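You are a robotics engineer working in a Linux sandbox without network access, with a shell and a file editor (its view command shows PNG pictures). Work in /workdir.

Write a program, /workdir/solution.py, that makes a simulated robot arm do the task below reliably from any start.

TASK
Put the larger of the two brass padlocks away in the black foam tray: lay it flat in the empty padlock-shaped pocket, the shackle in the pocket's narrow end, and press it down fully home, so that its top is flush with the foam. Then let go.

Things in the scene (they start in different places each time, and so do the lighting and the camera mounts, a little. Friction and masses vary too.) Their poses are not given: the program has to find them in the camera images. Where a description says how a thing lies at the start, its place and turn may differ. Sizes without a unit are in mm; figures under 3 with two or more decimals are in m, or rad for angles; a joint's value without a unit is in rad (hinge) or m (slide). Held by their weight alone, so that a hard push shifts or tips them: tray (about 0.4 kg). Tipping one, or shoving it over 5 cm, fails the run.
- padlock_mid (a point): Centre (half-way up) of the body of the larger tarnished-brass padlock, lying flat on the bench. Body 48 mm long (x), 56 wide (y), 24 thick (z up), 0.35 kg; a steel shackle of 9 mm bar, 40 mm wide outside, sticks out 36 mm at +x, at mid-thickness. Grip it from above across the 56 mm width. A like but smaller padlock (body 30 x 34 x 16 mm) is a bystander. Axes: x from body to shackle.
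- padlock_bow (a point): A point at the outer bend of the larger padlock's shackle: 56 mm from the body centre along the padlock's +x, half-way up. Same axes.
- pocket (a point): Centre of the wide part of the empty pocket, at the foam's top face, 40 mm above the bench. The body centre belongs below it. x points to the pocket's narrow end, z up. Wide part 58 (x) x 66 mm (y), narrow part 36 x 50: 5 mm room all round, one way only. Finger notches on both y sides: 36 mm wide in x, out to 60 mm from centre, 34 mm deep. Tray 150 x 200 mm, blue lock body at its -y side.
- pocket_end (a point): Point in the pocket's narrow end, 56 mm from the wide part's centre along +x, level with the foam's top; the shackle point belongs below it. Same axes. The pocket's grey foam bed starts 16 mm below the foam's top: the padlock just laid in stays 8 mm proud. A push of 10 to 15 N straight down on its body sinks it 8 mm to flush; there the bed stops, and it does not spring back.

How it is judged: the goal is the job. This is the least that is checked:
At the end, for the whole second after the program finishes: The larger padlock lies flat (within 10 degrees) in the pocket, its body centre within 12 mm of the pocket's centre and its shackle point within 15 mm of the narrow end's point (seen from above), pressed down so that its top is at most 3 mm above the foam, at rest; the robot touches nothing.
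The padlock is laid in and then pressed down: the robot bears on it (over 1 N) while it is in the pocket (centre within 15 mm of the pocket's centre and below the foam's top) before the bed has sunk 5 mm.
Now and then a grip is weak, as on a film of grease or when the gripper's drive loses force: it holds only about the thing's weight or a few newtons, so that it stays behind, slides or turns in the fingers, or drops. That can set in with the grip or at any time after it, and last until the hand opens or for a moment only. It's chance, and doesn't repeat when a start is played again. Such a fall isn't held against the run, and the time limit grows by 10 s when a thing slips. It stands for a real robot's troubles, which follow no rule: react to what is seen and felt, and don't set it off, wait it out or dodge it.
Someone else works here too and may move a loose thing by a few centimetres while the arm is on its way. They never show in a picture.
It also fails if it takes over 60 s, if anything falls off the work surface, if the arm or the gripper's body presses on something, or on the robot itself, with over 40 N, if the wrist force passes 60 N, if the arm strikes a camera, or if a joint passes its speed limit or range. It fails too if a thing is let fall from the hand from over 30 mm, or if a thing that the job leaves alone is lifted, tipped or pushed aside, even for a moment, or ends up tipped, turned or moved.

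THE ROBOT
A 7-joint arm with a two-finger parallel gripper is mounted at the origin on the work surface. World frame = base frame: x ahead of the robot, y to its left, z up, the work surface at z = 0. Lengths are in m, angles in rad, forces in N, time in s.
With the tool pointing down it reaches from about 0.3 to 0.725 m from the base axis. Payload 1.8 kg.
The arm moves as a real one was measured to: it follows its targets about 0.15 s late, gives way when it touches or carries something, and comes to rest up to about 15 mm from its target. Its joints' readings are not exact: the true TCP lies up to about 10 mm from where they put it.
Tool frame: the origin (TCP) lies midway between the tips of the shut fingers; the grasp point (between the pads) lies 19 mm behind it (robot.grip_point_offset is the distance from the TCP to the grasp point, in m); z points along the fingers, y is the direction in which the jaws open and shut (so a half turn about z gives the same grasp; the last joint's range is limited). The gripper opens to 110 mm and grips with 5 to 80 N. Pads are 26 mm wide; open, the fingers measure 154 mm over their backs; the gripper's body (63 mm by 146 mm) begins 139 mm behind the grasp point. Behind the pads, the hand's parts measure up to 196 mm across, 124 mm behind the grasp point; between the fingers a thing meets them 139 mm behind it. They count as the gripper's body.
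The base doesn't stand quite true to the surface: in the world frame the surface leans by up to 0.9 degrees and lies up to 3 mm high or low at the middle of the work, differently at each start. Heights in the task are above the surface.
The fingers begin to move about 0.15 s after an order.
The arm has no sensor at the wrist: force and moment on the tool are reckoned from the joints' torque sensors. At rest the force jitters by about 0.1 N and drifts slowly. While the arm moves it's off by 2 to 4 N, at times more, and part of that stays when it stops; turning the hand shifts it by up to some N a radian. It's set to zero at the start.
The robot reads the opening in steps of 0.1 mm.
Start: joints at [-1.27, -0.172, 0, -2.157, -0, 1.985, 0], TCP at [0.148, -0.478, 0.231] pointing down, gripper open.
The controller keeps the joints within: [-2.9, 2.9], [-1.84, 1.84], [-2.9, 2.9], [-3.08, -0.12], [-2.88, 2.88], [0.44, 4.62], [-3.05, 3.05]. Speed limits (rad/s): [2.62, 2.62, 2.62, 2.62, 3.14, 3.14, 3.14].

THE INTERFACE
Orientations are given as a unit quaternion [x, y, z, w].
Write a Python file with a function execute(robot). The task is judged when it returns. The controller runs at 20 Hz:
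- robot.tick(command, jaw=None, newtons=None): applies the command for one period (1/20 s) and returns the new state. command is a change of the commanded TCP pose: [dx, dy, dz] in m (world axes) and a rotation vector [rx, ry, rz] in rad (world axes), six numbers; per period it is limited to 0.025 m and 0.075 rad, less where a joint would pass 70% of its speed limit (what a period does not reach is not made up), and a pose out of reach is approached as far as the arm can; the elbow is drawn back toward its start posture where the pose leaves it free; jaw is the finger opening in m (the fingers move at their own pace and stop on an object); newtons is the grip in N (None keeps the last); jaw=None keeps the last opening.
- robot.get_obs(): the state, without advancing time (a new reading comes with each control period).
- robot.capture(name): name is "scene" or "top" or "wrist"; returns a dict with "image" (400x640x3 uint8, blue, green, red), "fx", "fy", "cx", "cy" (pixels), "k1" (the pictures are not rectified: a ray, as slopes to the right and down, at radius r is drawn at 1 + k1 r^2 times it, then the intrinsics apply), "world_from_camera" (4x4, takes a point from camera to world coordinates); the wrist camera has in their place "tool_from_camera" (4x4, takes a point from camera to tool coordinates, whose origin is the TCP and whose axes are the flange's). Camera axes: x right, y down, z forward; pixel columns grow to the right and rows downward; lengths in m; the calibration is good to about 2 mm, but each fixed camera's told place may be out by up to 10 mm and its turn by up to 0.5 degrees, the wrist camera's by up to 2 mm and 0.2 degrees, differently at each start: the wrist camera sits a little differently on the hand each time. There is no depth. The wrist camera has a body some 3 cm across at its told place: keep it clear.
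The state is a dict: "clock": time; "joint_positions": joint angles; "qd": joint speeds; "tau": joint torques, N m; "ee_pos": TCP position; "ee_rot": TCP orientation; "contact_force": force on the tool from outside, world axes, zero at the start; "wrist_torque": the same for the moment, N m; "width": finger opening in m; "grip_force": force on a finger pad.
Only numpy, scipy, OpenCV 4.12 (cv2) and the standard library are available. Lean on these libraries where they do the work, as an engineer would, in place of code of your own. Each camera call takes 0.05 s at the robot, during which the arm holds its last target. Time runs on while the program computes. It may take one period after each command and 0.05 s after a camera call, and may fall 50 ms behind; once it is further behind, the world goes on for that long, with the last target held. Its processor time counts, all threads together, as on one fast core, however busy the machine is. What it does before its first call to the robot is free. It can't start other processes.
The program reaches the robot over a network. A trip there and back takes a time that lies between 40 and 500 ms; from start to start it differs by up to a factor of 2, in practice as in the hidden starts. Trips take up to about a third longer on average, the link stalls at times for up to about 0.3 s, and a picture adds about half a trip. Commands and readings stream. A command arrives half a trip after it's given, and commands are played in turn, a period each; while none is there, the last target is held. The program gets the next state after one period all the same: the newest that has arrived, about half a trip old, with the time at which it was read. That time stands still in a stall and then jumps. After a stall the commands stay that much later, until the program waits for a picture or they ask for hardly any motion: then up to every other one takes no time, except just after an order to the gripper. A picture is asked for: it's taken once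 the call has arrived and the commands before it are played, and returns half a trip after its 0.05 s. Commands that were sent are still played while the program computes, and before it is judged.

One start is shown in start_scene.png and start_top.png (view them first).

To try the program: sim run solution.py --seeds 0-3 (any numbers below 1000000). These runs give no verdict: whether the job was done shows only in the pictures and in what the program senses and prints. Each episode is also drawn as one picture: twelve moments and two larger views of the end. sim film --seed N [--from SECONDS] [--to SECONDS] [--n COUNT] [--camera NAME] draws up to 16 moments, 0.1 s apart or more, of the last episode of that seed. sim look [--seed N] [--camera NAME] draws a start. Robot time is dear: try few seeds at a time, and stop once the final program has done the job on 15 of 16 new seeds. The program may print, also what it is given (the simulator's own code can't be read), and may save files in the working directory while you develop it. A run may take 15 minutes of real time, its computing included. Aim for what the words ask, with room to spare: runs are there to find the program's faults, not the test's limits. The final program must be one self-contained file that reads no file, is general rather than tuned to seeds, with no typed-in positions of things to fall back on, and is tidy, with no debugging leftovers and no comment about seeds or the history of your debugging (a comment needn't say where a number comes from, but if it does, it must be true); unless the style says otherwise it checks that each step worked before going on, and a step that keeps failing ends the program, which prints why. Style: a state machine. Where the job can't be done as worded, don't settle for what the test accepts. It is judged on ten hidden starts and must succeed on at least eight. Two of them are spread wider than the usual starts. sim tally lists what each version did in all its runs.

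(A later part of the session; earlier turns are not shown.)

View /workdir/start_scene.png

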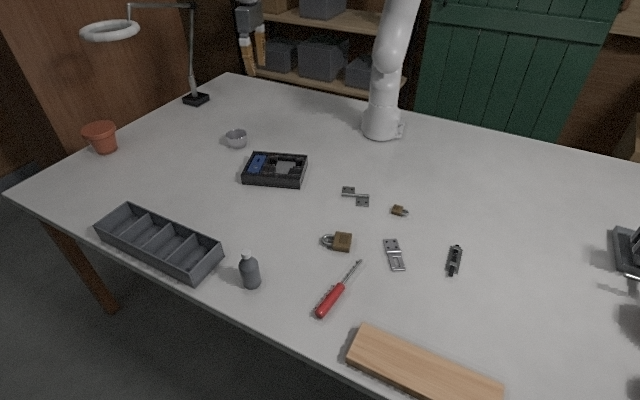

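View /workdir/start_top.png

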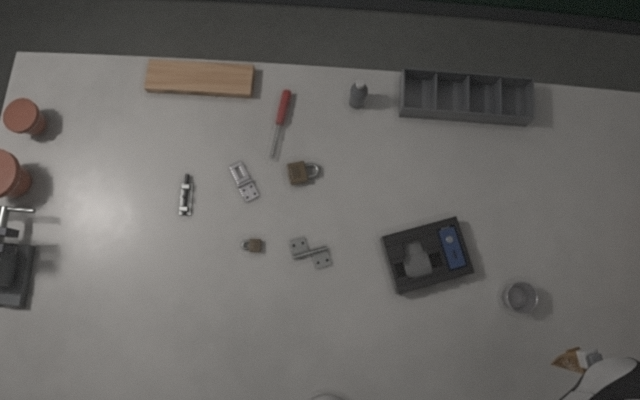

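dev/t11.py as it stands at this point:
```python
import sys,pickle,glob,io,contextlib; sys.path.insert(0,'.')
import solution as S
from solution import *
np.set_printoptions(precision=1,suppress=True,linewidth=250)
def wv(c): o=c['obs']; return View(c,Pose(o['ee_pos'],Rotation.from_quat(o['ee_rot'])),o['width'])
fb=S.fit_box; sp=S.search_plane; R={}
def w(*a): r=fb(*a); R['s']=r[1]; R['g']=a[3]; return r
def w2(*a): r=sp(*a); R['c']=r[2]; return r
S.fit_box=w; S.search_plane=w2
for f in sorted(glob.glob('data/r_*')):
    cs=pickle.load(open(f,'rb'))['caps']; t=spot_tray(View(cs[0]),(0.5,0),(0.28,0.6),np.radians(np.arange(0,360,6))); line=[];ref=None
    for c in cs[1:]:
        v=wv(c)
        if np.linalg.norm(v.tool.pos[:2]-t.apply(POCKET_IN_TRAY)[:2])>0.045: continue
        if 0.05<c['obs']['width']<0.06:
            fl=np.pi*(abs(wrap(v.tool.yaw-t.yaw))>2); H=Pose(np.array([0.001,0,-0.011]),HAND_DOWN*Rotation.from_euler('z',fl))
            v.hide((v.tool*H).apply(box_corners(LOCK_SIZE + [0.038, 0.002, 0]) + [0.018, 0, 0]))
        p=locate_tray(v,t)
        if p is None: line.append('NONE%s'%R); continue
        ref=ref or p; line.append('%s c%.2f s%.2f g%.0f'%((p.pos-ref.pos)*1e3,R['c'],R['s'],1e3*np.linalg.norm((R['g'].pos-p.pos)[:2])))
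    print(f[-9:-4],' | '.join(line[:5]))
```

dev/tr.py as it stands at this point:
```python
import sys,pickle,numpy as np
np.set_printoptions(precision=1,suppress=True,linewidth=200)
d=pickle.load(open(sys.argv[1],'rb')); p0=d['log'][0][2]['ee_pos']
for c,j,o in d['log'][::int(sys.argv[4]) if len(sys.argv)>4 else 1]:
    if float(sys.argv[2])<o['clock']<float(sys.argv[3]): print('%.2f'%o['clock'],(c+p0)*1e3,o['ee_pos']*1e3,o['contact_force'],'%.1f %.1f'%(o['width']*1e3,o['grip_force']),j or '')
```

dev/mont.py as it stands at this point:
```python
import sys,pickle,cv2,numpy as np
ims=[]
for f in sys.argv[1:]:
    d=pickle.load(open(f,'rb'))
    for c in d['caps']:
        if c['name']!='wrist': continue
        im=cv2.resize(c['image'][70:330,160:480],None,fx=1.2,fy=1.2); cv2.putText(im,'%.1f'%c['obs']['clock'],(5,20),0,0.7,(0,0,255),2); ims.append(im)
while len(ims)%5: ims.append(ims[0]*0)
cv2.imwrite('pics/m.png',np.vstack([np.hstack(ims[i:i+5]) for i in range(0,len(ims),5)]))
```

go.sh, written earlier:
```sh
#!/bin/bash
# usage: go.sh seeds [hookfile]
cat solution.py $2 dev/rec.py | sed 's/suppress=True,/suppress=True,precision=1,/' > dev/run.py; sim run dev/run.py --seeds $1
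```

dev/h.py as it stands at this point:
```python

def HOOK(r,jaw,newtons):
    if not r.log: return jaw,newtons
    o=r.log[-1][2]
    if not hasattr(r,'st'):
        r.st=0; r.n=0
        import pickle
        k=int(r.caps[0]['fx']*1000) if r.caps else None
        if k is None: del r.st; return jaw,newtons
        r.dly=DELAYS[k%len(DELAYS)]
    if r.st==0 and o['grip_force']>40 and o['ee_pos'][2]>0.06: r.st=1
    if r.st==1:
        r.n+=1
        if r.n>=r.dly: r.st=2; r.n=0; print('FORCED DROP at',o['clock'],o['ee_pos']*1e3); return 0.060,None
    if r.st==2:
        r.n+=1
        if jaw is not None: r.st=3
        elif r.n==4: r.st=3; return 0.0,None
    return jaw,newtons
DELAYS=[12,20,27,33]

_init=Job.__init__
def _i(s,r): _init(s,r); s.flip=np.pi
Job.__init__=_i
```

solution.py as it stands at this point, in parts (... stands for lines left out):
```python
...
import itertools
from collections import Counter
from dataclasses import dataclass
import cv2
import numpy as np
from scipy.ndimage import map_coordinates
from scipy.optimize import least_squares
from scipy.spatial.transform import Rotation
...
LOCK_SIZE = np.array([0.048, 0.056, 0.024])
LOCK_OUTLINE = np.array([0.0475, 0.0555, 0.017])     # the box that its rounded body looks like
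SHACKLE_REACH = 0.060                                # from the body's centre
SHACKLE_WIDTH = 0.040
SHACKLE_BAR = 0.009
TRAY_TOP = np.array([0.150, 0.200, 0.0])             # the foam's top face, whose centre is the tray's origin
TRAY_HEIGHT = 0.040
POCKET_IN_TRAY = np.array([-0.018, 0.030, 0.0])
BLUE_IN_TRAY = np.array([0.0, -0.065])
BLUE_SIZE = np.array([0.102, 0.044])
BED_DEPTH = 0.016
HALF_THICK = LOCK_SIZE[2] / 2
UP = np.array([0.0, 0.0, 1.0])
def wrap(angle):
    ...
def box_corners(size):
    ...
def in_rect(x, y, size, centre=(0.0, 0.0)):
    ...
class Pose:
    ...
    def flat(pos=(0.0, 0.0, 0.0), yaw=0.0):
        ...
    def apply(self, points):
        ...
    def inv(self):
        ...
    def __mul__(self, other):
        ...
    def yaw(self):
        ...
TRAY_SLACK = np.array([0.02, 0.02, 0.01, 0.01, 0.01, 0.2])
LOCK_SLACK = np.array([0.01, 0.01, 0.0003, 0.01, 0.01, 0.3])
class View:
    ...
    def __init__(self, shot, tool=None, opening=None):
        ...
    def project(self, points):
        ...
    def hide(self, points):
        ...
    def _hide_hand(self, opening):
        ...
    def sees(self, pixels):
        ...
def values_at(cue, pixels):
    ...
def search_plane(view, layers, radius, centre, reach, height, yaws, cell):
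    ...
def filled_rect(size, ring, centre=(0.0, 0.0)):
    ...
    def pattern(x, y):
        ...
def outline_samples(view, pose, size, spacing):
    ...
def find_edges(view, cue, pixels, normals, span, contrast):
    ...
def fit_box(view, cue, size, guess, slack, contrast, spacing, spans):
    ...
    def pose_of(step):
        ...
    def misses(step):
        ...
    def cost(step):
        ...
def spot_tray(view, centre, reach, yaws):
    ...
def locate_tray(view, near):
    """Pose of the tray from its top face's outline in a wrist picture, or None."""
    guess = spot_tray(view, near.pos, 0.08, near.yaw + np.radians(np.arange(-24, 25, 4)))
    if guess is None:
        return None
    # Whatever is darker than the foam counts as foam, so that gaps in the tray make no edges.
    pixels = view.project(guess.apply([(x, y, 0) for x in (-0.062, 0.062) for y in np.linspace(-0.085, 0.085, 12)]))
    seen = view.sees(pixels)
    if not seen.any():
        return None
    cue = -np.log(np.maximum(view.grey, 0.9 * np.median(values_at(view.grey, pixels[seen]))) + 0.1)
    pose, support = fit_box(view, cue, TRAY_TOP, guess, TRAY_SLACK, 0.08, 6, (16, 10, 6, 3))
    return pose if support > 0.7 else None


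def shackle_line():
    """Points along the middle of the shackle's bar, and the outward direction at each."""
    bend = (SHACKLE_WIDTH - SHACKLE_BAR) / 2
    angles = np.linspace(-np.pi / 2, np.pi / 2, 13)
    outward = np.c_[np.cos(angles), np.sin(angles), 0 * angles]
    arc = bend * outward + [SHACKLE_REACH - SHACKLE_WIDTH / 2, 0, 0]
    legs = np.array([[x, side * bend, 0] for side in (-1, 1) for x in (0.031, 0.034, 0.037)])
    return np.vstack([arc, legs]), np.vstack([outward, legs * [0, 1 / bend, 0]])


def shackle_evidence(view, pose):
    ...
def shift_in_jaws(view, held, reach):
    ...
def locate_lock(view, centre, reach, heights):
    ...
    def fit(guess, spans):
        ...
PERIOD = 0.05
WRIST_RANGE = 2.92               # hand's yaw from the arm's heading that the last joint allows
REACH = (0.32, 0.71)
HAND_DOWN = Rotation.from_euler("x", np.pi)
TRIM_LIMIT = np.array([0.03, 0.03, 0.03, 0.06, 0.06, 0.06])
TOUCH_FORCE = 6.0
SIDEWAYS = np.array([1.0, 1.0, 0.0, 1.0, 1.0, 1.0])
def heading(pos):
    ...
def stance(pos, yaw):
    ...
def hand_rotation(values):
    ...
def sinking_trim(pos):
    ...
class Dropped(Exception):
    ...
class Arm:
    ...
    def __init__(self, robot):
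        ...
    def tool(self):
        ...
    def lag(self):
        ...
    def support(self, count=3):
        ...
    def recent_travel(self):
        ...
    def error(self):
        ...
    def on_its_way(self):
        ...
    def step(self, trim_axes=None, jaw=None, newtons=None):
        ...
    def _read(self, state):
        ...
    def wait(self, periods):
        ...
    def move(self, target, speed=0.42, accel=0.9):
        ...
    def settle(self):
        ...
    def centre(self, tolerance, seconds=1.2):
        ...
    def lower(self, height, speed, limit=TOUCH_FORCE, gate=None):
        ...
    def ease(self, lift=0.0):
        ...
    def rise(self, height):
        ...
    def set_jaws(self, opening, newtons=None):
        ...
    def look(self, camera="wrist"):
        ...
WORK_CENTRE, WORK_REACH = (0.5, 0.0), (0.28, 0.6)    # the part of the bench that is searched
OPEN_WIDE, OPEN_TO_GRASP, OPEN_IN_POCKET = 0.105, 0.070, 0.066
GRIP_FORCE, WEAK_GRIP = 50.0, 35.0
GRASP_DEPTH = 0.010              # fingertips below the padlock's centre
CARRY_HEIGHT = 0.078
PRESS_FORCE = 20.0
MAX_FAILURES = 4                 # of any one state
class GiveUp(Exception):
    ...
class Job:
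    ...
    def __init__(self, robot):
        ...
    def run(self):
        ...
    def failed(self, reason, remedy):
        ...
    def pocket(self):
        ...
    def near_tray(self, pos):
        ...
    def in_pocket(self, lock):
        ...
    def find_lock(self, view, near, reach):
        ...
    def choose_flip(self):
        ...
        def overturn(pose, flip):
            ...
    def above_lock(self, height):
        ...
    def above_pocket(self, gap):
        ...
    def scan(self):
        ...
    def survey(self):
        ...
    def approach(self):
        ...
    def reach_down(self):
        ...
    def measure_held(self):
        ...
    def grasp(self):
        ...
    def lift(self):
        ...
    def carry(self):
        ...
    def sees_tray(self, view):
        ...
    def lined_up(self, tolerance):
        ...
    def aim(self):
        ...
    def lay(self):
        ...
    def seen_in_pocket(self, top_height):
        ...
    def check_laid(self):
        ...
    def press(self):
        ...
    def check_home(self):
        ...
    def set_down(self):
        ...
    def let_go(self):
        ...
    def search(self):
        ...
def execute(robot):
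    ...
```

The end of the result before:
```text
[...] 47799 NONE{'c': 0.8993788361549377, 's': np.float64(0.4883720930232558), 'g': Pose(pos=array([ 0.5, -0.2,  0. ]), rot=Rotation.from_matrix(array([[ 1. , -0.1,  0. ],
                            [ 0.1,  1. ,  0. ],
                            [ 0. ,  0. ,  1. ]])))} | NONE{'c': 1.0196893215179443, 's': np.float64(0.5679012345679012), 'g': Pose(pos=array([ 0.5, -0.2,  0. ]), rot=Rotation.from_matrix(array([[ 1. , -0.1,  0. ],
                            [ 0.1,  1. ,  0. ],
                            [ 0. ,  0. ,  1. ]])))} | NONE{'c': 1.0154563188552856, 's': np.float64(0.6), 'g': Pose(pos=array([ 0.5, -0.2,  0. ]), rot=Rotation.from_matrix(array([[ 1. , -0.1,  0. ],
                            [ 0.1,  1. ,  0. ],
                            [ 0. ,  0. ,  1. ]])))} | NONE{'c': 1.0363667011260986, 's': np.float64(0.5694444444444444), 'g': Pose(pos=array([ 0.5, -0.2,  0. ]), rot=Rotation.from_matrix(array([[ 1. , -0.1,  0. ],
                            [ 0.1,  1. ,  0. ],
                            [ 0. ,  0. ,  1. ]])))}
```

```bash
cd /workdir; python3 dev/t10.py | tail -8
```

View /workdir/pics/m.png

```text
[ 465. -185.   40.] [ 472.6 -183.8   42.6] [-0.5 -0.  10. ] 1.0
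True
[ 455. -190.   40.] [ 453.2 -187.5   43.6] [-0.  -0.2 10.2] 0.5679012345679012
False
[480. -60.  40.] [479.7 -57.1  43.7] [  0.1  -0.9 -21.1] 0.9891304347826086
True
[480. -60.  40.] [479.3 -57.2  43.4] [  0.1  -0.9 -21. ] 0.9905660377358491
True
```

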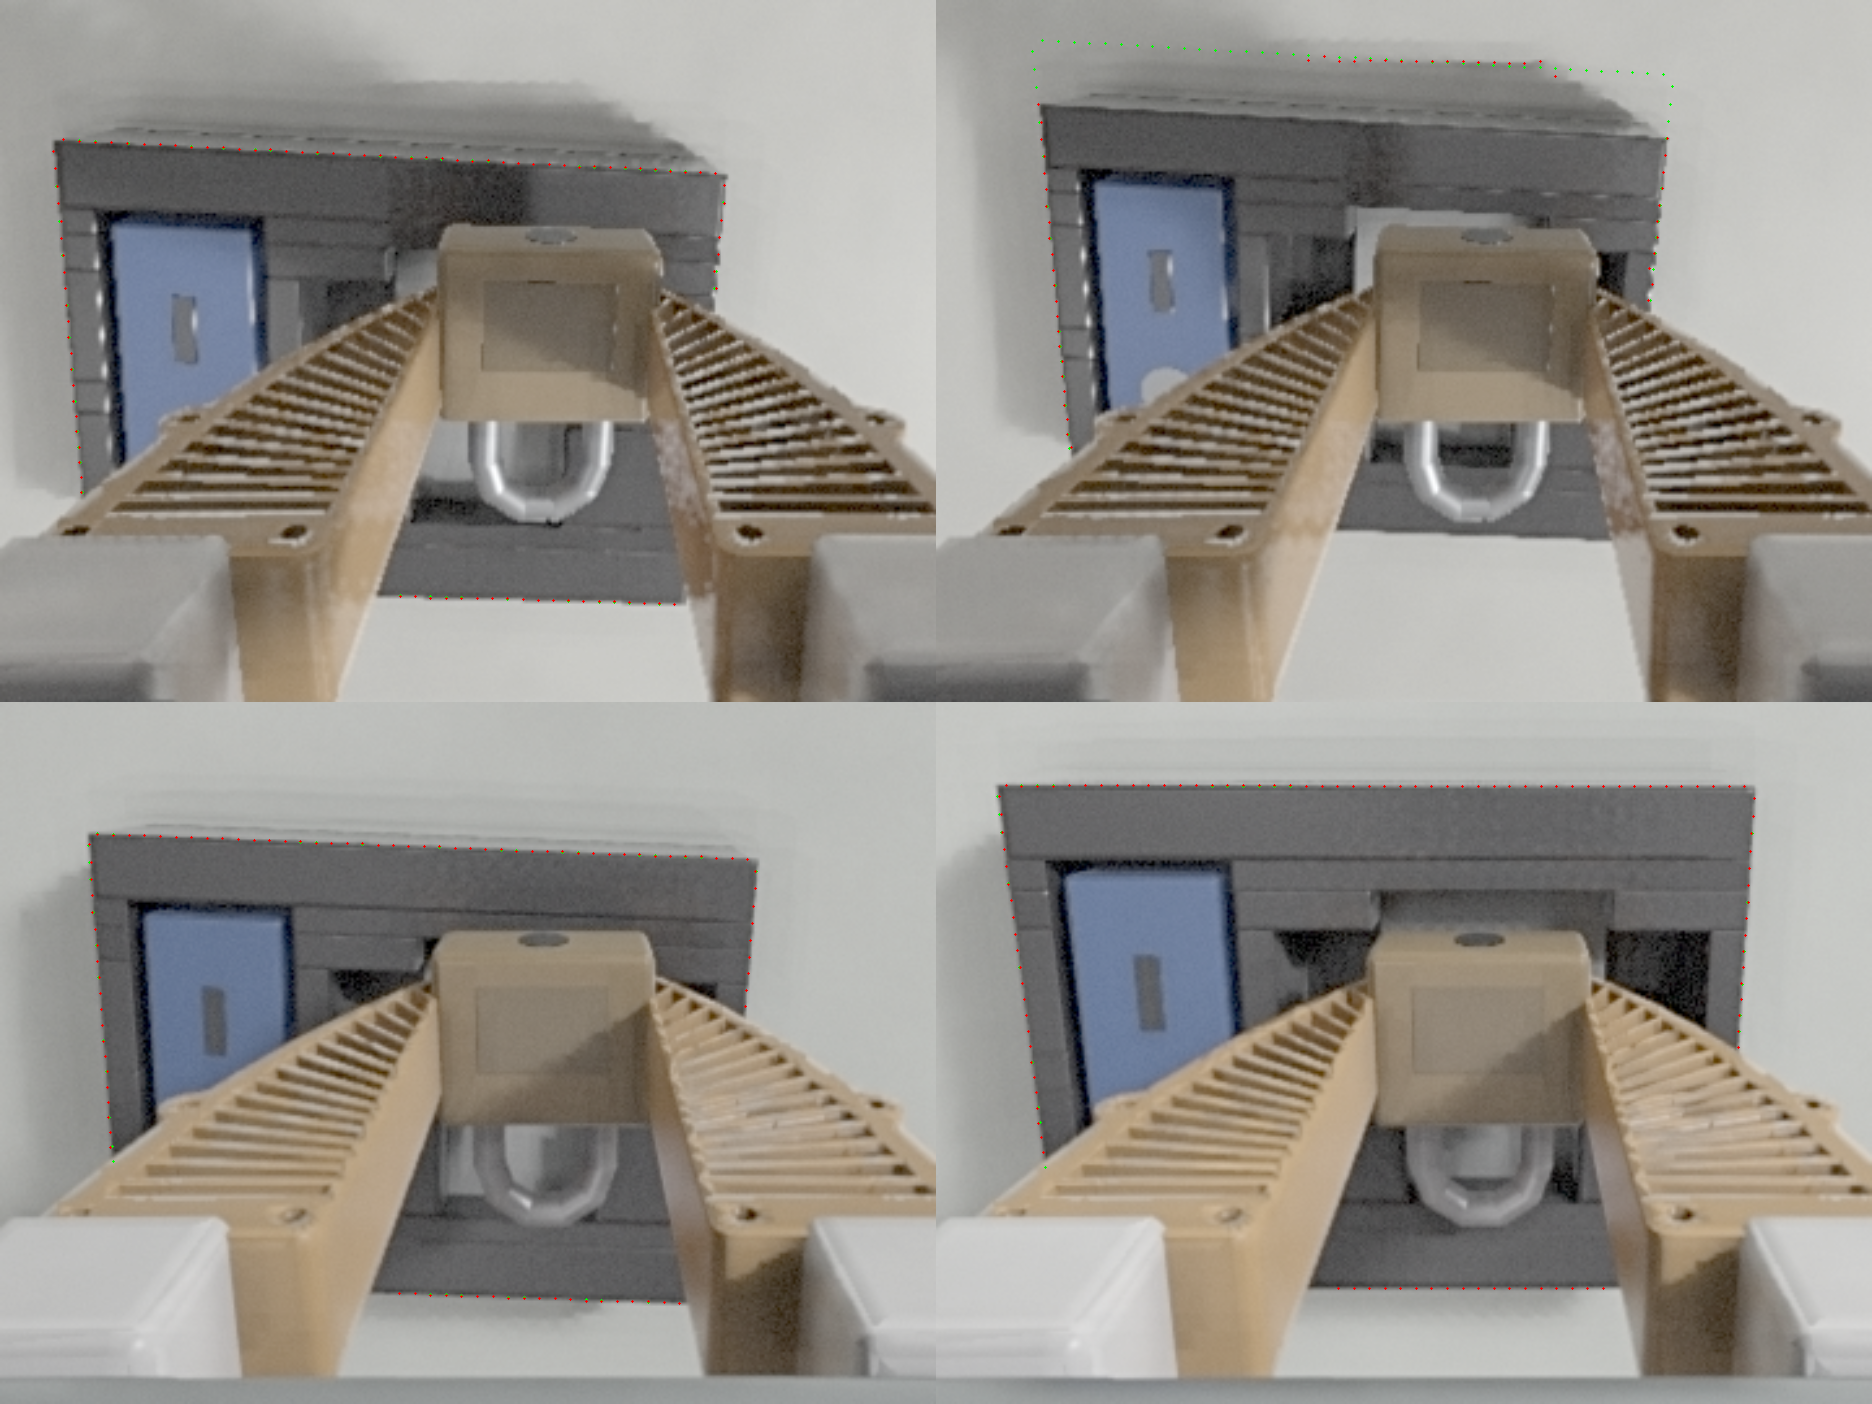

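```bash
cd /workdir; python3 - <<'E'
s=open('solution.py').read()
a=s[s.index("    pose, support = fit_box(view, cue, TRAY_TOP"):s.index("def shackle_line")]
s=s.replace(a,'''    # Shadows and the hand can draw the rough pose aside, so a poor fit is tried again from around it.
    best, most = None, 0.72
    for offset in 0.02 * np.array([(0, 0, 0), (1, 0, 0), (-1, 0, 0), (0, 1, 0), (0, -1, 0)]):
        pose, support = fit_box(view, cue, TRAY_TOP, guess * Pose.flat(offset), TRAY_SLACK, 0.08, 6, (16, 10, 6, 3))
        if support > most:
            best, most = pose, support
        if most > 0.88:
            break
    return best


''')
open('solution.py','w').write(s)
E
python3 dev/t11.py | grep "47799\|25097\|45208"
(cat dev/hook_drop.py; echo "DELAYS=[12,20,27,33]"; echo '
_init=Job.__init__
def _i(s,r): _init(s,r); s.flip=np.pi
Job.__init__=_i') > dev/h.py; dev/go.sh 26,29,30,31 dev/h.py | grep -v "low r\| ev "
```

```text
25097 [0. 0. 0.] c1.15 s1.00 g2 | [-0.2  1.6 -0. ] c1.02 s1.00 g4 | [-0.5  0.8 -0.3] c1.01 s0.97 g3 | NONE{'c': 0.9338865280151367, 's': np.float64(0.3023255813953488), 'g': Pose(pos=array([ 0.6, -0.3,  0. ]), rot=Rotation.from_matrix(array([[ 1. ,  0.3,  0. ],
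45208 [0. 0. 0.] c1.28 s0.89 g3
47799 NONE{'c': 0.8993788361549377, 's': np.float64(0.1797752808988764), 'g': Pose(pos=array([ 0.5, -0.2,  0. ]), rot=Rotation.from_matrix(array([[ 1. , -0.1,  0. ],
seed 26: ran (42.44 s, 0.47 s of it while the program computed)
  peaks (forces smoothed over 0.04 s; joint_speed as a share of its limit): {'wrist_N': 10.75, 'joint_speed': 0.39}
  printed:
      0.0 s  scan
      0.8 s  survey
    lock [629.6 210.4  12. ] 173.36052945464547 174.05533155333993 3.141592653589793
      5.4 s  approach
    lock [627.3 209.4  12. ] 173.2332288189669
      7.1 s  reach_down
    touch-est -0.7670920538275887
    pre [  0.    0.  -11.2] 0.8922494
     10.3 s  grasp
    grasp [  0.    0.  -11.2] 0.89 0.053808 50.056953442915585
     11.2 s  lift
    held [ 0. -1.  0.] 0.98 49.96586752406074
     12.6 s  carry
    FORCED DROP at 13.5917 [618.2 145.9  69.1]
             the padlock slipped out of the jaws
     14.2 s  search
     16.1 s  survey
    lock [567.7  47.6  11.2] 160.4816094255157 160.7614381925277 3.141592653589793
     18.2 s  approach
    lock [563.9  48.7  11.2] 160.79911516812777
     19.9 s  reach_down
    touch-est 5.578782536895775
    pre [  3.    0.  -10.9] 0.823075
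     22.6 s  grasp
    grasp [  3.    0.  -10.7] 0.83 0.054378 49.69741401493593
     23.5 s  lift
    held [ 0.  -1.5  0. ] 0.88 49.41428245689167
     25.0 s  carry
     28.3 s  aim
    held (array([0., 0., 0.]), np.float32(0.9002177)) 49.410782400700555
    tray [ 450. -170.   40.] 12.0 [ -1.6  -0.5 -23.2]
             the tray's outline isn't clear
     29.8 s  aim
    held (array([-0.,  0.,  0.]), np.float32(0.8688974)) 49.41054743150744
    tray [ 473.3 -184.    43.1] 9.991347554181178 [ -4.5 -17.3 -36.3]
    held (array([ 0., -0.,  0.]), np.float32(0.9267874)) 49.4107188963244
    tray [ 473.3 -184.    43.1] 9.991347554181178 [-0.4  0.4 -1.6]
             the tray's outline isn't clear
     33.7 s  aim
    held (array([-0., -0.,  0.]), np.float32(0.8660972)) 49.41049531833414
    tray [ 473.1 -184.1   42.2] 10.031190187222133 [-34.2  -1.4 -15.4]
    held (array([0., 0., 0.]), np.float32(0.89383835)) 49.41037682550814
    tray [ 473.1 -184.1   42.2] 10.031190187222133 [ 0.6 -0.3 -0.7]
             the tray's outline isn't clear
     37.1 s  aim
    held (array([-0.,  0.,  0.]), np.float32(0.86062855)) 49.410398544569034
    tray [ 473.1 -184.1   42.3] 10.020133350806377 [-27.5  -1.8 -17.9]
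    held (array([ 0., -0.,  0.]), np.float32(0.90964323)) 49.41037516691722
    tray [ 473.1 -184.1   42.3] 10.020133350806377 [ 0.8 -0.1 -0.9]
    Stopped: aim keeps failing: the tray's outline isn't clear
    /workdir/data/r_921871599.pkl
seed 29: ran (39.08 s, 0.46 s of it while the program computed)
  peaks (forces smoothed over 0.04 s; joint_speed as a share of its limit): {'wrist_N': 23.69, 'joint_speed': 0.41}
  printed:
      0.0 s  scan
      0.8 s  survey
    lock [429.3 -55.   12. ] 76.57072053293498 76.91294967640661 0.0
      4.5 s  approach
    lock [430.2 -55.5  12. ] 76.49999646417294
      6.1 s  reach_down
    touch-est 4.014721881277671
    pre [  2.    0.  -11.2] 0.8729837
      8.9 s  grasp
    grasp [  2.   0. -11.] 0.89 0.053124000000000005 50.06847145684333
      9.9 s  lift
    held [0.  0.5 0. ] 0.97 49.99827510398063
     11.3 s  carry
    FORCED DROP at 12.3333 [475.9 -65.3  76.8]
             the padlock slipped out of the jaws
     12.9 s  search
     14.7 s  survey
    lock [532.1 -73.9  52.8] 17.115822854100568 16.377516512259525 0.0
     16.3 s  approach
    lock [529.8 -74.   52.8] 15.1431978812635
     18.1 s  reach_down
     21.5 s  grasp
    grasp [ 0.   0.  -8.6] 0.94 0.053124000000000005 50.54634656766794
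     22.4 s  lift
    held [0.  0.5 0. ] 0.95 49.908443055610405
     23.6 s  carry
     24.8 s  aim
    held (array([0., 0., 0.]), np.float32(0.8625109)) 49.90851860624389
    tray [ 578.5 -125.4   46.5] -10.373411925542761 [ -5.4   5.3 -16. ]
    held (array([0., 0., 0.]), np.float32(0.8553479)) 49.90856401575002
    tray [ 578.6 -124.8   46.7] -10.384440368110821 [ 0.4  1.  -1.1]
     27.1 s  lay
    lay -4.532454557157829
     31.3 s  check_laid
    placed [ 0.  1. -4.] 0.9414912101969394 tray [ 579.  -127.3   46.1] -10.15969022200124
     32.0 s  press
             pushed with 20 N; fingertips -3.6 mm from the foam's top
     36.9 s  check_home
    placed [  1.5  -0.1 -12. ] 0.6367375921477855 tray [ 579.1 -127.2   46. ] -10.166689497602121
    The padlock lies flush in its pocket.
    /workdir/data/r_921870580.pkl
seed 30: ran (41.71 s, 0.26 s of it while the program computed)
  peaks (forces smoothed over 0.04 s; joint_speed as a share of its limit): {'wrist_N': 26.05, 'joint_speed': 0.36}
  printed:
      0.0 s  scan
      0.8 s  survey
    lock [544.5 203.3  12. ] -152.842801383258 -151.28783370222797 3.141592653589793
      4.8 s  approach
    lock [545.1 201.4  12. ] -152.89355735825248
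      6.6 s  reach_down
    touch-est 0.39415893409254843
    pre [  0.    0.  -11.1] 0.84375286
      9.6 s  grasp
    grasp [  1.5   0.  -11.1] 0.79 0.053808 50.0161782581381
     10.5 s  lift
    held [2. 0. 0.] 0.8 49.895298693854784
     12.0 s  carry
    FORCED DROP at 12.9583 [552.2 176.5  72.2]
             the padlock slipped out of the jaws
     13.6 s  search
     15.5 s  survey
    lock [588.5 131.   12.4] 161.80456266752412 161.45387781263386 3.141592653589793
     17.3 s  approach
    lock [587.7 130.3  12.4] 162.35157104270178
     19.1 s  reach_down
    touch-est 0.8682665500627968
    pre [  0.    0.  -11.2] 0.8088454
     22.1 s  grasp
    grasp [ -0.5  -0.  -11.2] 0.83 0.053808 50.13620297940619
     23.0 s  lift
    held [-0.5 -0.5  0. ] 0.96 49.99034568287243
     24.4 s  carry
     27.9 s  aim
    held (array([0., 0., 0.]), np.float32(0.8892726)) 49.990494364437836
    tray [ 573.2 -128.7   43. ] 4.790932540606656 [ 17.1   1.4 -20.6]
    held (array([ 0., -0.,  0.]), np.float32(0.9404783)) 49.99048480759484
    tray [ 573.2 -128.3   42.8] 4.81082508410635 [-0.4  0.8 -1.1]
     30.5 s  lay
    lay 1.466873440194777
     34.0 s  check_laid
    placed [ 7.3  1.1 -4.1] 0.5146981907648622 tray [ 573.1 -128.8   42.6] 4.769161626921225
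     34.8 s  press
             pushed with 20 N; fingertips -0.8 mm from the foam's top
     39.5 s  check_home
    placed [  7.5  -2.7 -12.1] 0.040721314506338833 tray [ 574.6 -129.3   42.7] 4.38688742205631
    The padlock lies flush in its pocket.
    /workdir/data/r_921870684.pkl
seed 31: ran (40.3 s, 0.32 s of it while the program computed)
  peaks (forces smoothed over 0.04 s; joint_speed as a share of its limit): {'wrist_N': 24.59, 'joint_speed': 0.24}; upsets: ['padlock was moved 18 mm at 3.1 s']
  printed:
      0.0 s  scan
      0.8 s  survey
    lock [509.4 126.2  12. ] -1.3287238707811062 1.5343364360579332 0.0
      4.6 s  approach
    lock [508.5 125.   12. ] -1.8526288325884117
      6.5 s  reach_down
    touch-est 2.989216490797468
    pre [ -1.   0. -11.] 0.89179367
      9.6 s  grasp
    grasp [ -1.    0.  -10.9] 0.88 0.053808 50.06429639150156
     10.6 s  lift
    held [-0.5 -2.   0. ] 0.94 50.00012612130831
     12.0 s  carry
    FORCED DROP at 13.0333 [549.3  35.3  75.1]
             the padlock slipped out of the jaws
     13.7 s  search
     15.6 s  survey
    lock [ 616.2 -132.3   15. ] 8.855839086305641 7.731819933104746 0.0
     17.3 s  approach
    lock [ 615.6 -131.7   15. ] 8.256135090082825
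     19.1 s  reach_down
    touch-est 0.11792809723189246
    pre [ -1.    0.  -10.7] 0.9002498
     22.1 s  grasp
    grasp [ -2.    0.  -10.6] 0.91 0.053124000000000005 50.29091901981701
     23.1 s  lift
    held [ 0. -2.  0.] 0.92 49.990120367710915
     24.5 s  carry
     26.5 s  aim
    held (array([-0.,  0.,  0.]), np.float32(0.8719902)) 49.989866471323694
    tray [ 597.8 -336.4   42.4] -1.0265406378988986 [ -6.8   7.9 -22.1]
    held (array([-0.,  0.,  0.]), np.float32(0.86196834)) 49.989995505511615
    tray [ 597.8 -335.7   42.8] -0.9350597151669201 [-0.3  1.2  0.5]
     28.6 s  lay
    lay -0.22536646115176723
     32.4 s  check_laid
    placed [-1.3 -0.7 -4. ] 0.3533244360830569 tray [ 597.4 -336.6   42.3] -1.0819891023516846
     33.2 s  press
             pushed with 20 N; fingertips -2.6 mm from the foam's top
     38.0 s  check_home
    placed [  0.1   1.4 -12. ] 0.6707482170151187 tray [ 597.4 -337.    41.9] -1.105343846208595
    The padlock lies flush in its pocket.
    /workdir/data/r_921870658.pkl
seed 26 drawn, picture: /workdir/pics/film_32_26.png
seed 29 drawn, picture: /workdir/pics/film_32_29.png
seed 30 drawn, picture: /workdir/pics/film_32_30.png
seed 31 drawn, picture: /workdir/pics/film_32_31.png
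4 run
```

```bash
cd /workdir; cat > dev/t12.py <<'E'
import sys,pickle; sys.path.insert(0,'.')
import solution as S
from solution import *
np.set_printoptions(precision=1,suppress=True,linewidth=200)
def wv(c): o=c['obs']; return View(c,Pose(o['ee_pos'],Rotation.from_quat(o['ee_rot'])),o['width'])
L=lambda f:pickle.load(open('data/r_%s.pkl'%f,'rb'))['caps']
a=L('921871599'); c=L('921870684')
fb=S.fit_box; out=[]
def w(view,cue,size,guess,*r):
    p,s=fb(view,cue,size,guess,*r); print(guess.pos*1e3,p.pos*1e3,np.degrees(p.rot.as_euler('xyz')),s,cue.max())
    pts,n=outline_samples(view,p,size,6); px=view.project(p.apply(pts)); e,vi,fo=find_edges(view,cue,px,n,3,0.08)
    o=cv2.resize((255*(im[110:380,100:460]/255.)**.6).astype(np.uint8),None,fx=1.75,fy=1.75)
    for q in px[vi]: cv2.circle(o,tuple(((q-[100,110]+.5)*1.75).astype(int)),1,(0,255,0),-1)
    for q in e[fo]: cv2.circle(o,tuple(((q-[100,110]+.5)*1.75).astype(int)),1,(0,0,255),-1)
    out.append(o); return p,s
t=spot_tray(View(a[0]),(0.5,0),(0.33,0.6),np.radians(np.arange(0,360,6)));t2=spot_tray(View(c[0]),(0.5,0),(0.33,0.6),np.radians(np.arange(0,360,6)))
S.fit_box=w
v=wv(a[-1]); im=a[-1]['image']; H=Pose(np.array([0.003,0,-0.011]),HAND_DOWN*Rotation.from_euler('z',np.pi))
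v.hide((v.tool*H).apply(box_corners(LOCK_SIZE + [0.038, 0.002, 0]) + [0.018, 0, 0])); print(locate_tray(v,t) is not None)
v=wv(c[-1]); im=c[-1]['image']; t2=locate_tray(v,t2); l=locate_lock(v,t2.apply(POCKET_IN_TRAY),0.04,[t2.pos[2]-0.012])
while len(out)%3: out.append(out[0]*0)
cv2.imwrite('pics/m.png',np.vstack([np.hstack(out[i:i+3]) for i in range(0,len(out),3)]))
E
python3 dev/t12.py
```

View /workdir/pics/m.png

```text
[ 470. -185.   40.] [ 473.1 -183.6   42. ] [-0.5 -0.   9.9] 1.0 1.0222188
True
[ 575. -130.   40.] [ 574.6 -129.3   42.7] [-0.7 -0.6  4.4] 0.9908256880733946 0.8314403
[ 559.4 -100.7   30.7] [ 562.  -102.7   30.8] [-0.  -0.   4.2] 0.7307692307692307 0.64561516
  ev 0.86 [1.0399999618530273, 0.17000000178813934, 0.05999999865889549, 0.23000000417232513]
[ 562.  -102.7   30.8] [ 562.1 -102.8   30.8] [-0.   0.   4.4] 0.717948717948718 0.64561516
```

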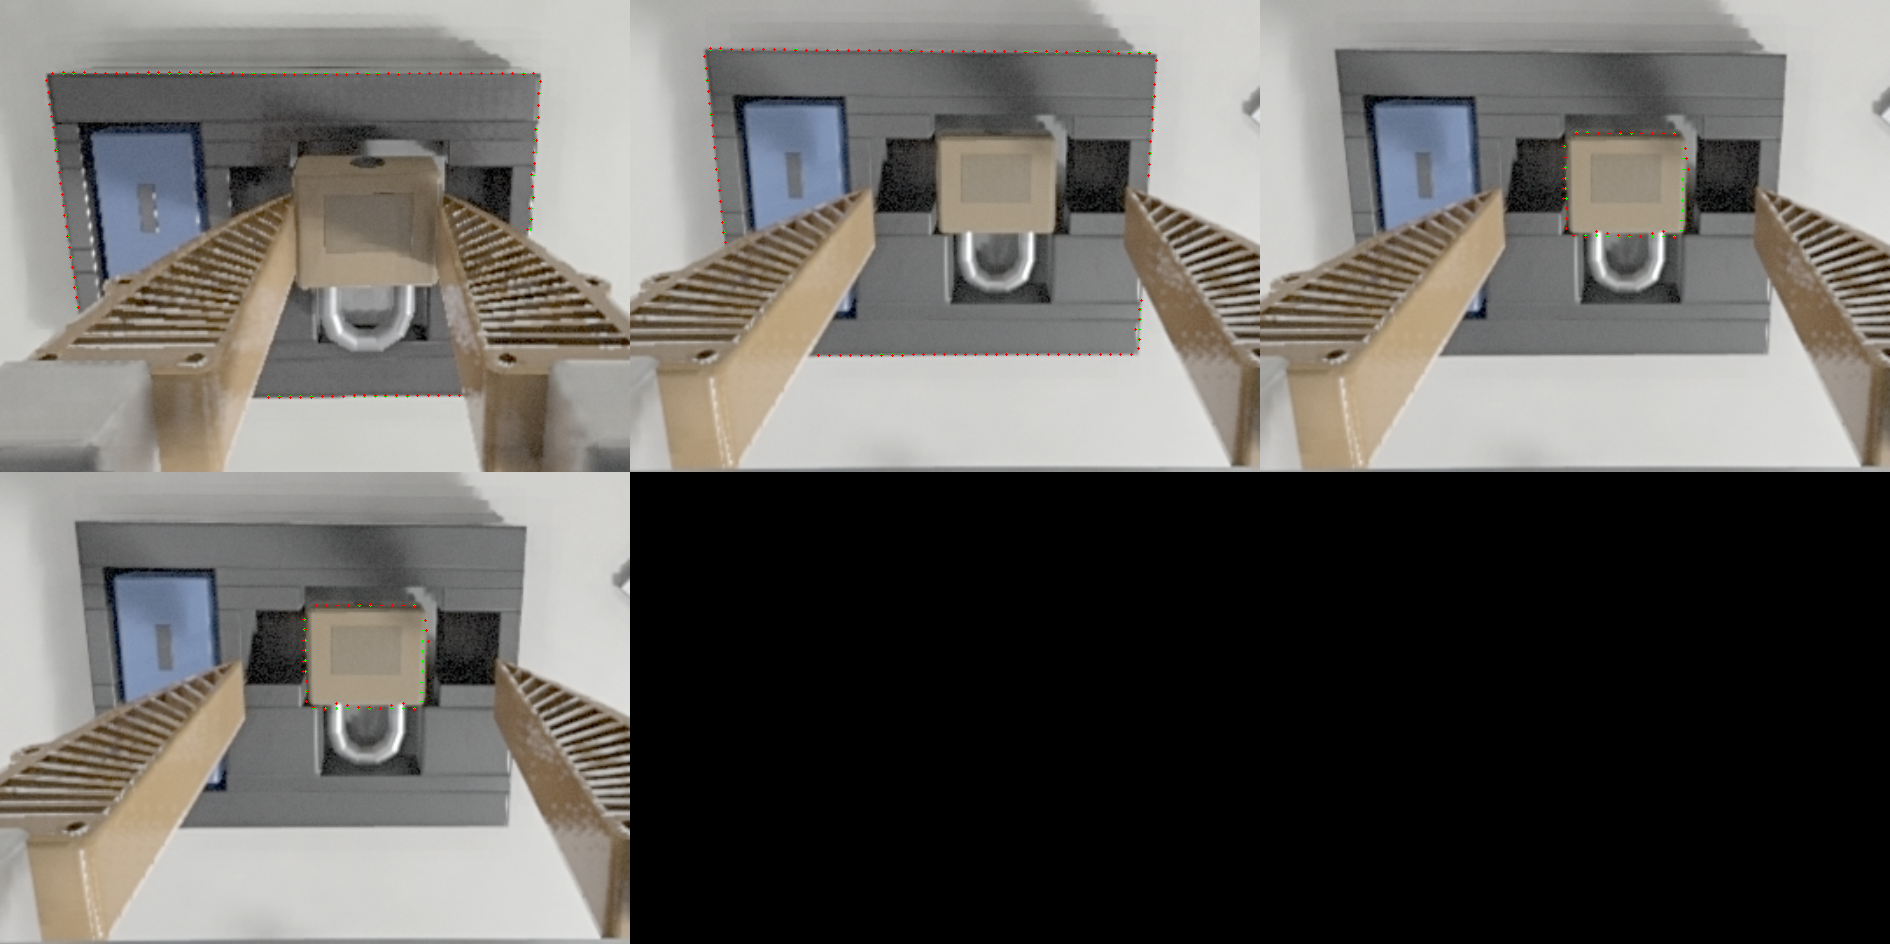

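```bash
cd /workdir; cat > dev/t13.py <<'E'
import sys,pickle; sys.path.insert(0,'.')
import solution as S
from solution import *
np.set_printoptions(precision=1,suppress=True,linewidth=200)
def wv(c): o=c['obs']; return View(c,Pose(o['ee_pos'],Rotation.from_quat(o['ee_rot'])),o['width'])
a=pickle.load(open('data/r_921871599.pkl','rb'))['caps']
fb=S.fit_box
def w(view,cue,size,guess,*r):
    p,s=fb(view,cue,size,guess,*r); print(' ',guess.pos*1e3,np.degrees(guess.yaw).round(),p.pos*1e3,np.degrees(p.rot.as_euler('xyz')),round(s,2)); return p,s
S.fit_box=w
for t in (Pose.flat([.4731,-.1841,.0423],np.radians(10.02)),Pose.flat([.45,-.17,.04],np.radians(12))):
  for i in (-1,-3,-7):
    v=wv(a[i]); H=Pose(np.array([0.003,0.0015,-0.0107]),HAND_DOWN*Rotation.from_euler('z',np.pi))
    v.hide((v.tool*H).apply(box_corners(LOCK_SIZE + [0.038, 0.002, 0]) + [0.018, 0, 0])); print(locate_tray(v,t) is not None)
E
python3 dev/t13.py;  python3 dev/tr.py data/r_921870684.pkl 30 34 2; python3 dev/mont.py data/r_921870684.pkl
```

View /workdir/pics/m.png

```text
  [ 448.1 -189.1   40. ] 6.0 [ 455.2 -187.    43.3] [-0.  -0.1 10.1] 0.66
  [ 468. -187.   40.] 6.0 [ 472.5 -183.9   43. ] [-0.4 -0.2  9.9] 0.61
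  [ 428.2 -191.2   40. ] 6.0 [ 428.9 -191.7   43.3] [-0. -0. 10.] 0.34
  [ 446.  -169.2   40. ] 6.0 [ 454.7 -183.4   29.9] [ 0.  -0.1 10.1] 0.53
  [ 450.2 -209.    40. ] 6.0 [ 457.8 -202.1   49.6] [-0.   0.1 10.1] 0.34
False
  [ 448.1 -189.1   40. ] 6.0 [ 455.1 -187.6   42.8] [0.  0.3 9.8] 0.67
  [ 468. -187.   40.] 6.0 [ 472.1 -184.    43. ] [-0.3 -0.1 10.3] 0.61
  [ 428.2 -191.2   40. ] 6.0 [ 429.8 -191.8   43.2] [-0.  -0.1 10.3] 0.35
  [ 446.  -169.2   40. ] 6.0 [ 454.5 -183.9   28.8] [0.  0.  9.6] 0.54
  [ 450.2 -209.    40. ] 6.0 [ 457.6 -202.    49.9] [-0.   0.1  9.6] 0.33
False
  [ 463.1 -189.1   40. ] 2.0 [ 472.4 -183.8   42.8] [-0.4 -0.1 10.1] 1.0
True
  [ 470. -185.   40.] 8.0 [ 473.1 -183.6   42. ] [-0.5 -0.1 10. ] 1.0
True
  [ 470. -185.   40.] 8.0 [ 472.6 -183.7   41.9] [-0.6 -0.1 10.3] 0.98
True
  [ 450. -190.   40.] 8.0 [ 449.5 -188.1   43.8] [-0.  -0.1 10. ] 0.48
  [ 469.8 -187.2   40. ] 8.0 [ 461.5 -178.8   55.8] [-0.1 -0.6 10.4] 0.55
  [ 430.2 -192.8   40. ] 8.0 [ 430.  -191.7   43.7] [-0.   0.   9.9] 0.34
  [ 447.2 -170.2   40. ] 8.0 [ 449.7 -176.4   40.8] [-0.  -0.   3.2] 0.13
  [ 452.8 -209.8   40. ] 8.0 [ 450.5 -206.7   46.5] [-0.  0.  3.] 0.17
False
30.08 [564.5 -98.9  54.5] [ 550.9 -100.6   50.3] [ 0.9 -0.5 -2.8] 53.8 50.0 
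30.18 [564.6 -98.8  54.5] [ 551.6 -100.7   50.3] [-0.3  0.  -2.3] 53.8 50.0 
30.61 [564.5 -98.3  52.3] [ 553.1 -100.5   51.2] [ 0.7  0.3 -2.3] 53.8 50.0 
30.71 [564.4 -98.2  50.1] [ 553.1 -100.5   51.2] [ 0.8  0.3 -2.4] 53.8 50.0 
30.81 [564.3 -98.1  47.9] [ 553.1 -100.4   51.2] [ 0.5  0.1 -2.5] 53.8 50.0 
30.91 [564.3 -98.1  45.7] [552.8 -99.9  50.4] [ 0.8  0.2 -3.1] 53.8 50.0 
31.01 [564.3 -98.2  43.5] [552.7 -99.6  48.5] [ 2.1  1.5 -2.4] 53.8 50.0 
31.11 [564.4 -98.3  41.3] [552.7 -99.6  45.9] [ 1.8 -0.2 -1.5] 53.8 50.0 
31.20 [564.3 -98.3  39.1] [552.8 -99.8  43.4] [ 1.5  0.7 -2.6] 53.8 50.0 
31.30 [564.3 -98.2  36.9] [553.  -99.9  41. ] [ 2.   0.2 -2.6] 53.8 50.0 
31.40 [564.1 -98.1  34.7] [ 553.2 -100.    38.9] [ 1.7  0.9 -1.6] 53.8 50.0 
31.51 [563.9 -98.   32.5] [ 553.6 -100.1   36.8] [ 1.4  1.3 -3.1] 53.8 50.0 
31.60 [563.7 -97.9  30.3] [ 553.8 -100.1   34.9] [ 2.5 -0.1 -1.5] 53.8 50.0 
31.71 [563.5 -97.9  28.1] [ 554.1 -100.    32.7] [ 1.1 -0.3 -2.4] 53.8 50.0 
31.81 [563.3 -97.9  25.9] [ 554.2 -100.    30.6] [ 0.7  0.1 -2.2] 53.8 50.0 
31.91 [563.  -97.8  24.2] [ 554.5 -100.    28.8] [-1.7  1.3  3.8] 53.8 50.0 
32.01 [562.5 -97.7  22.7] [ 555.6 -100.2   28.9] [-0.4  0.2  0.3] 53.8 50.0 
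32.11 [562.2 -97.7  20.5] [ 555.7 -100.1   28.7] [-0.9  0.4  2.1] 53.8 50.0 
32.20 [561.9 -97.6  18.5] [ 556.1 -100.2   28.6] [-1.   0.2  4.4] 53.8 50.0 
32.31 [561.9 -97.6  21.1] [ 556.1 -100.1   28.4] [-1.5  0.3  7. ] 53.8 50.0 
32.40 [561.9 -97.6  26. ] [ 556.1 -100.1   28.1] [-2.8 -0.1  9. ] 53.8 50.0 
32.51 [561.9 -97.6  28.6] [ 556.1 -100.1   27.6] [-3.2 -0.5  9.2] 53.8 50.0 
32.61 [561.9 -97.6  28.6] [ 556.1 -100.1   27.6] [-2.9 -0.   8.8] 53.8 50.0 
32.71 [561.9 -97.6  28.6] [ 556.2 -100.1   27.8] [-2.4 -0.2  5. ] 53.8 50.0 
32.81 [561.9 -97.6  28.6] [ 556.3 -100.1   27.8] [-2.1 -0.2  4.2] 53.8 50.0 
32.90 [561.9 -97.6  28.6] [ 556.2 -100.    27.8] [-0.1  0.2  0.3] 61.4 0.0 
33.01 [561.9 -97.6  28.6] [556.3 -99.4  27.7] [0.7 0.4 1.7] 65.5 0.0 
33.10 [561.9 -97.6  28.6] [556.3 -99.2  27.7] [1.3 0.7 0.7] 65.9 0.0 
33.20 [559.4 -97.2  29.4] [556.3 -99.1  27.6] [1.3 0.8 0.3] 66.0 0.0 
33.30 [554.7 -96.3  30.8] [556.3 -99.1  27.6] [ 1.   1.  -0.3] 66.0 0.0 
33.41 [552.2 -95.9  31.6] [556.3 -99.   27.6] [ 1.6  0.7 -0.4] 66.0 0.0 
33.51 [552.2 -95.9  34.1] [556.3 -99.   27.6] [ 1.8  0.4 -0.4] 66.0 0.0 
33.61 [552.2 -95.9  40.4] [556.3 -98.9  27.6] [ 1.8  0.6 -0.3] 66.0 0.0 
33.71 [552.2 -95.9  48.8] [556.3 -98.8  27.6] [ 1.8  0.5 -0.4] 66.0 0.0 
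33.81 [552.2 -95.9  57.6] [556.4 -98.7  27.8] [ 1.9  0.6 -1.3] 66.0 0.0 
33.91 [552.2 -95.9  65.1] [556.6 -98.6  30.3] [ 1.9  0.3 -1.1] 66.0 0.0
```

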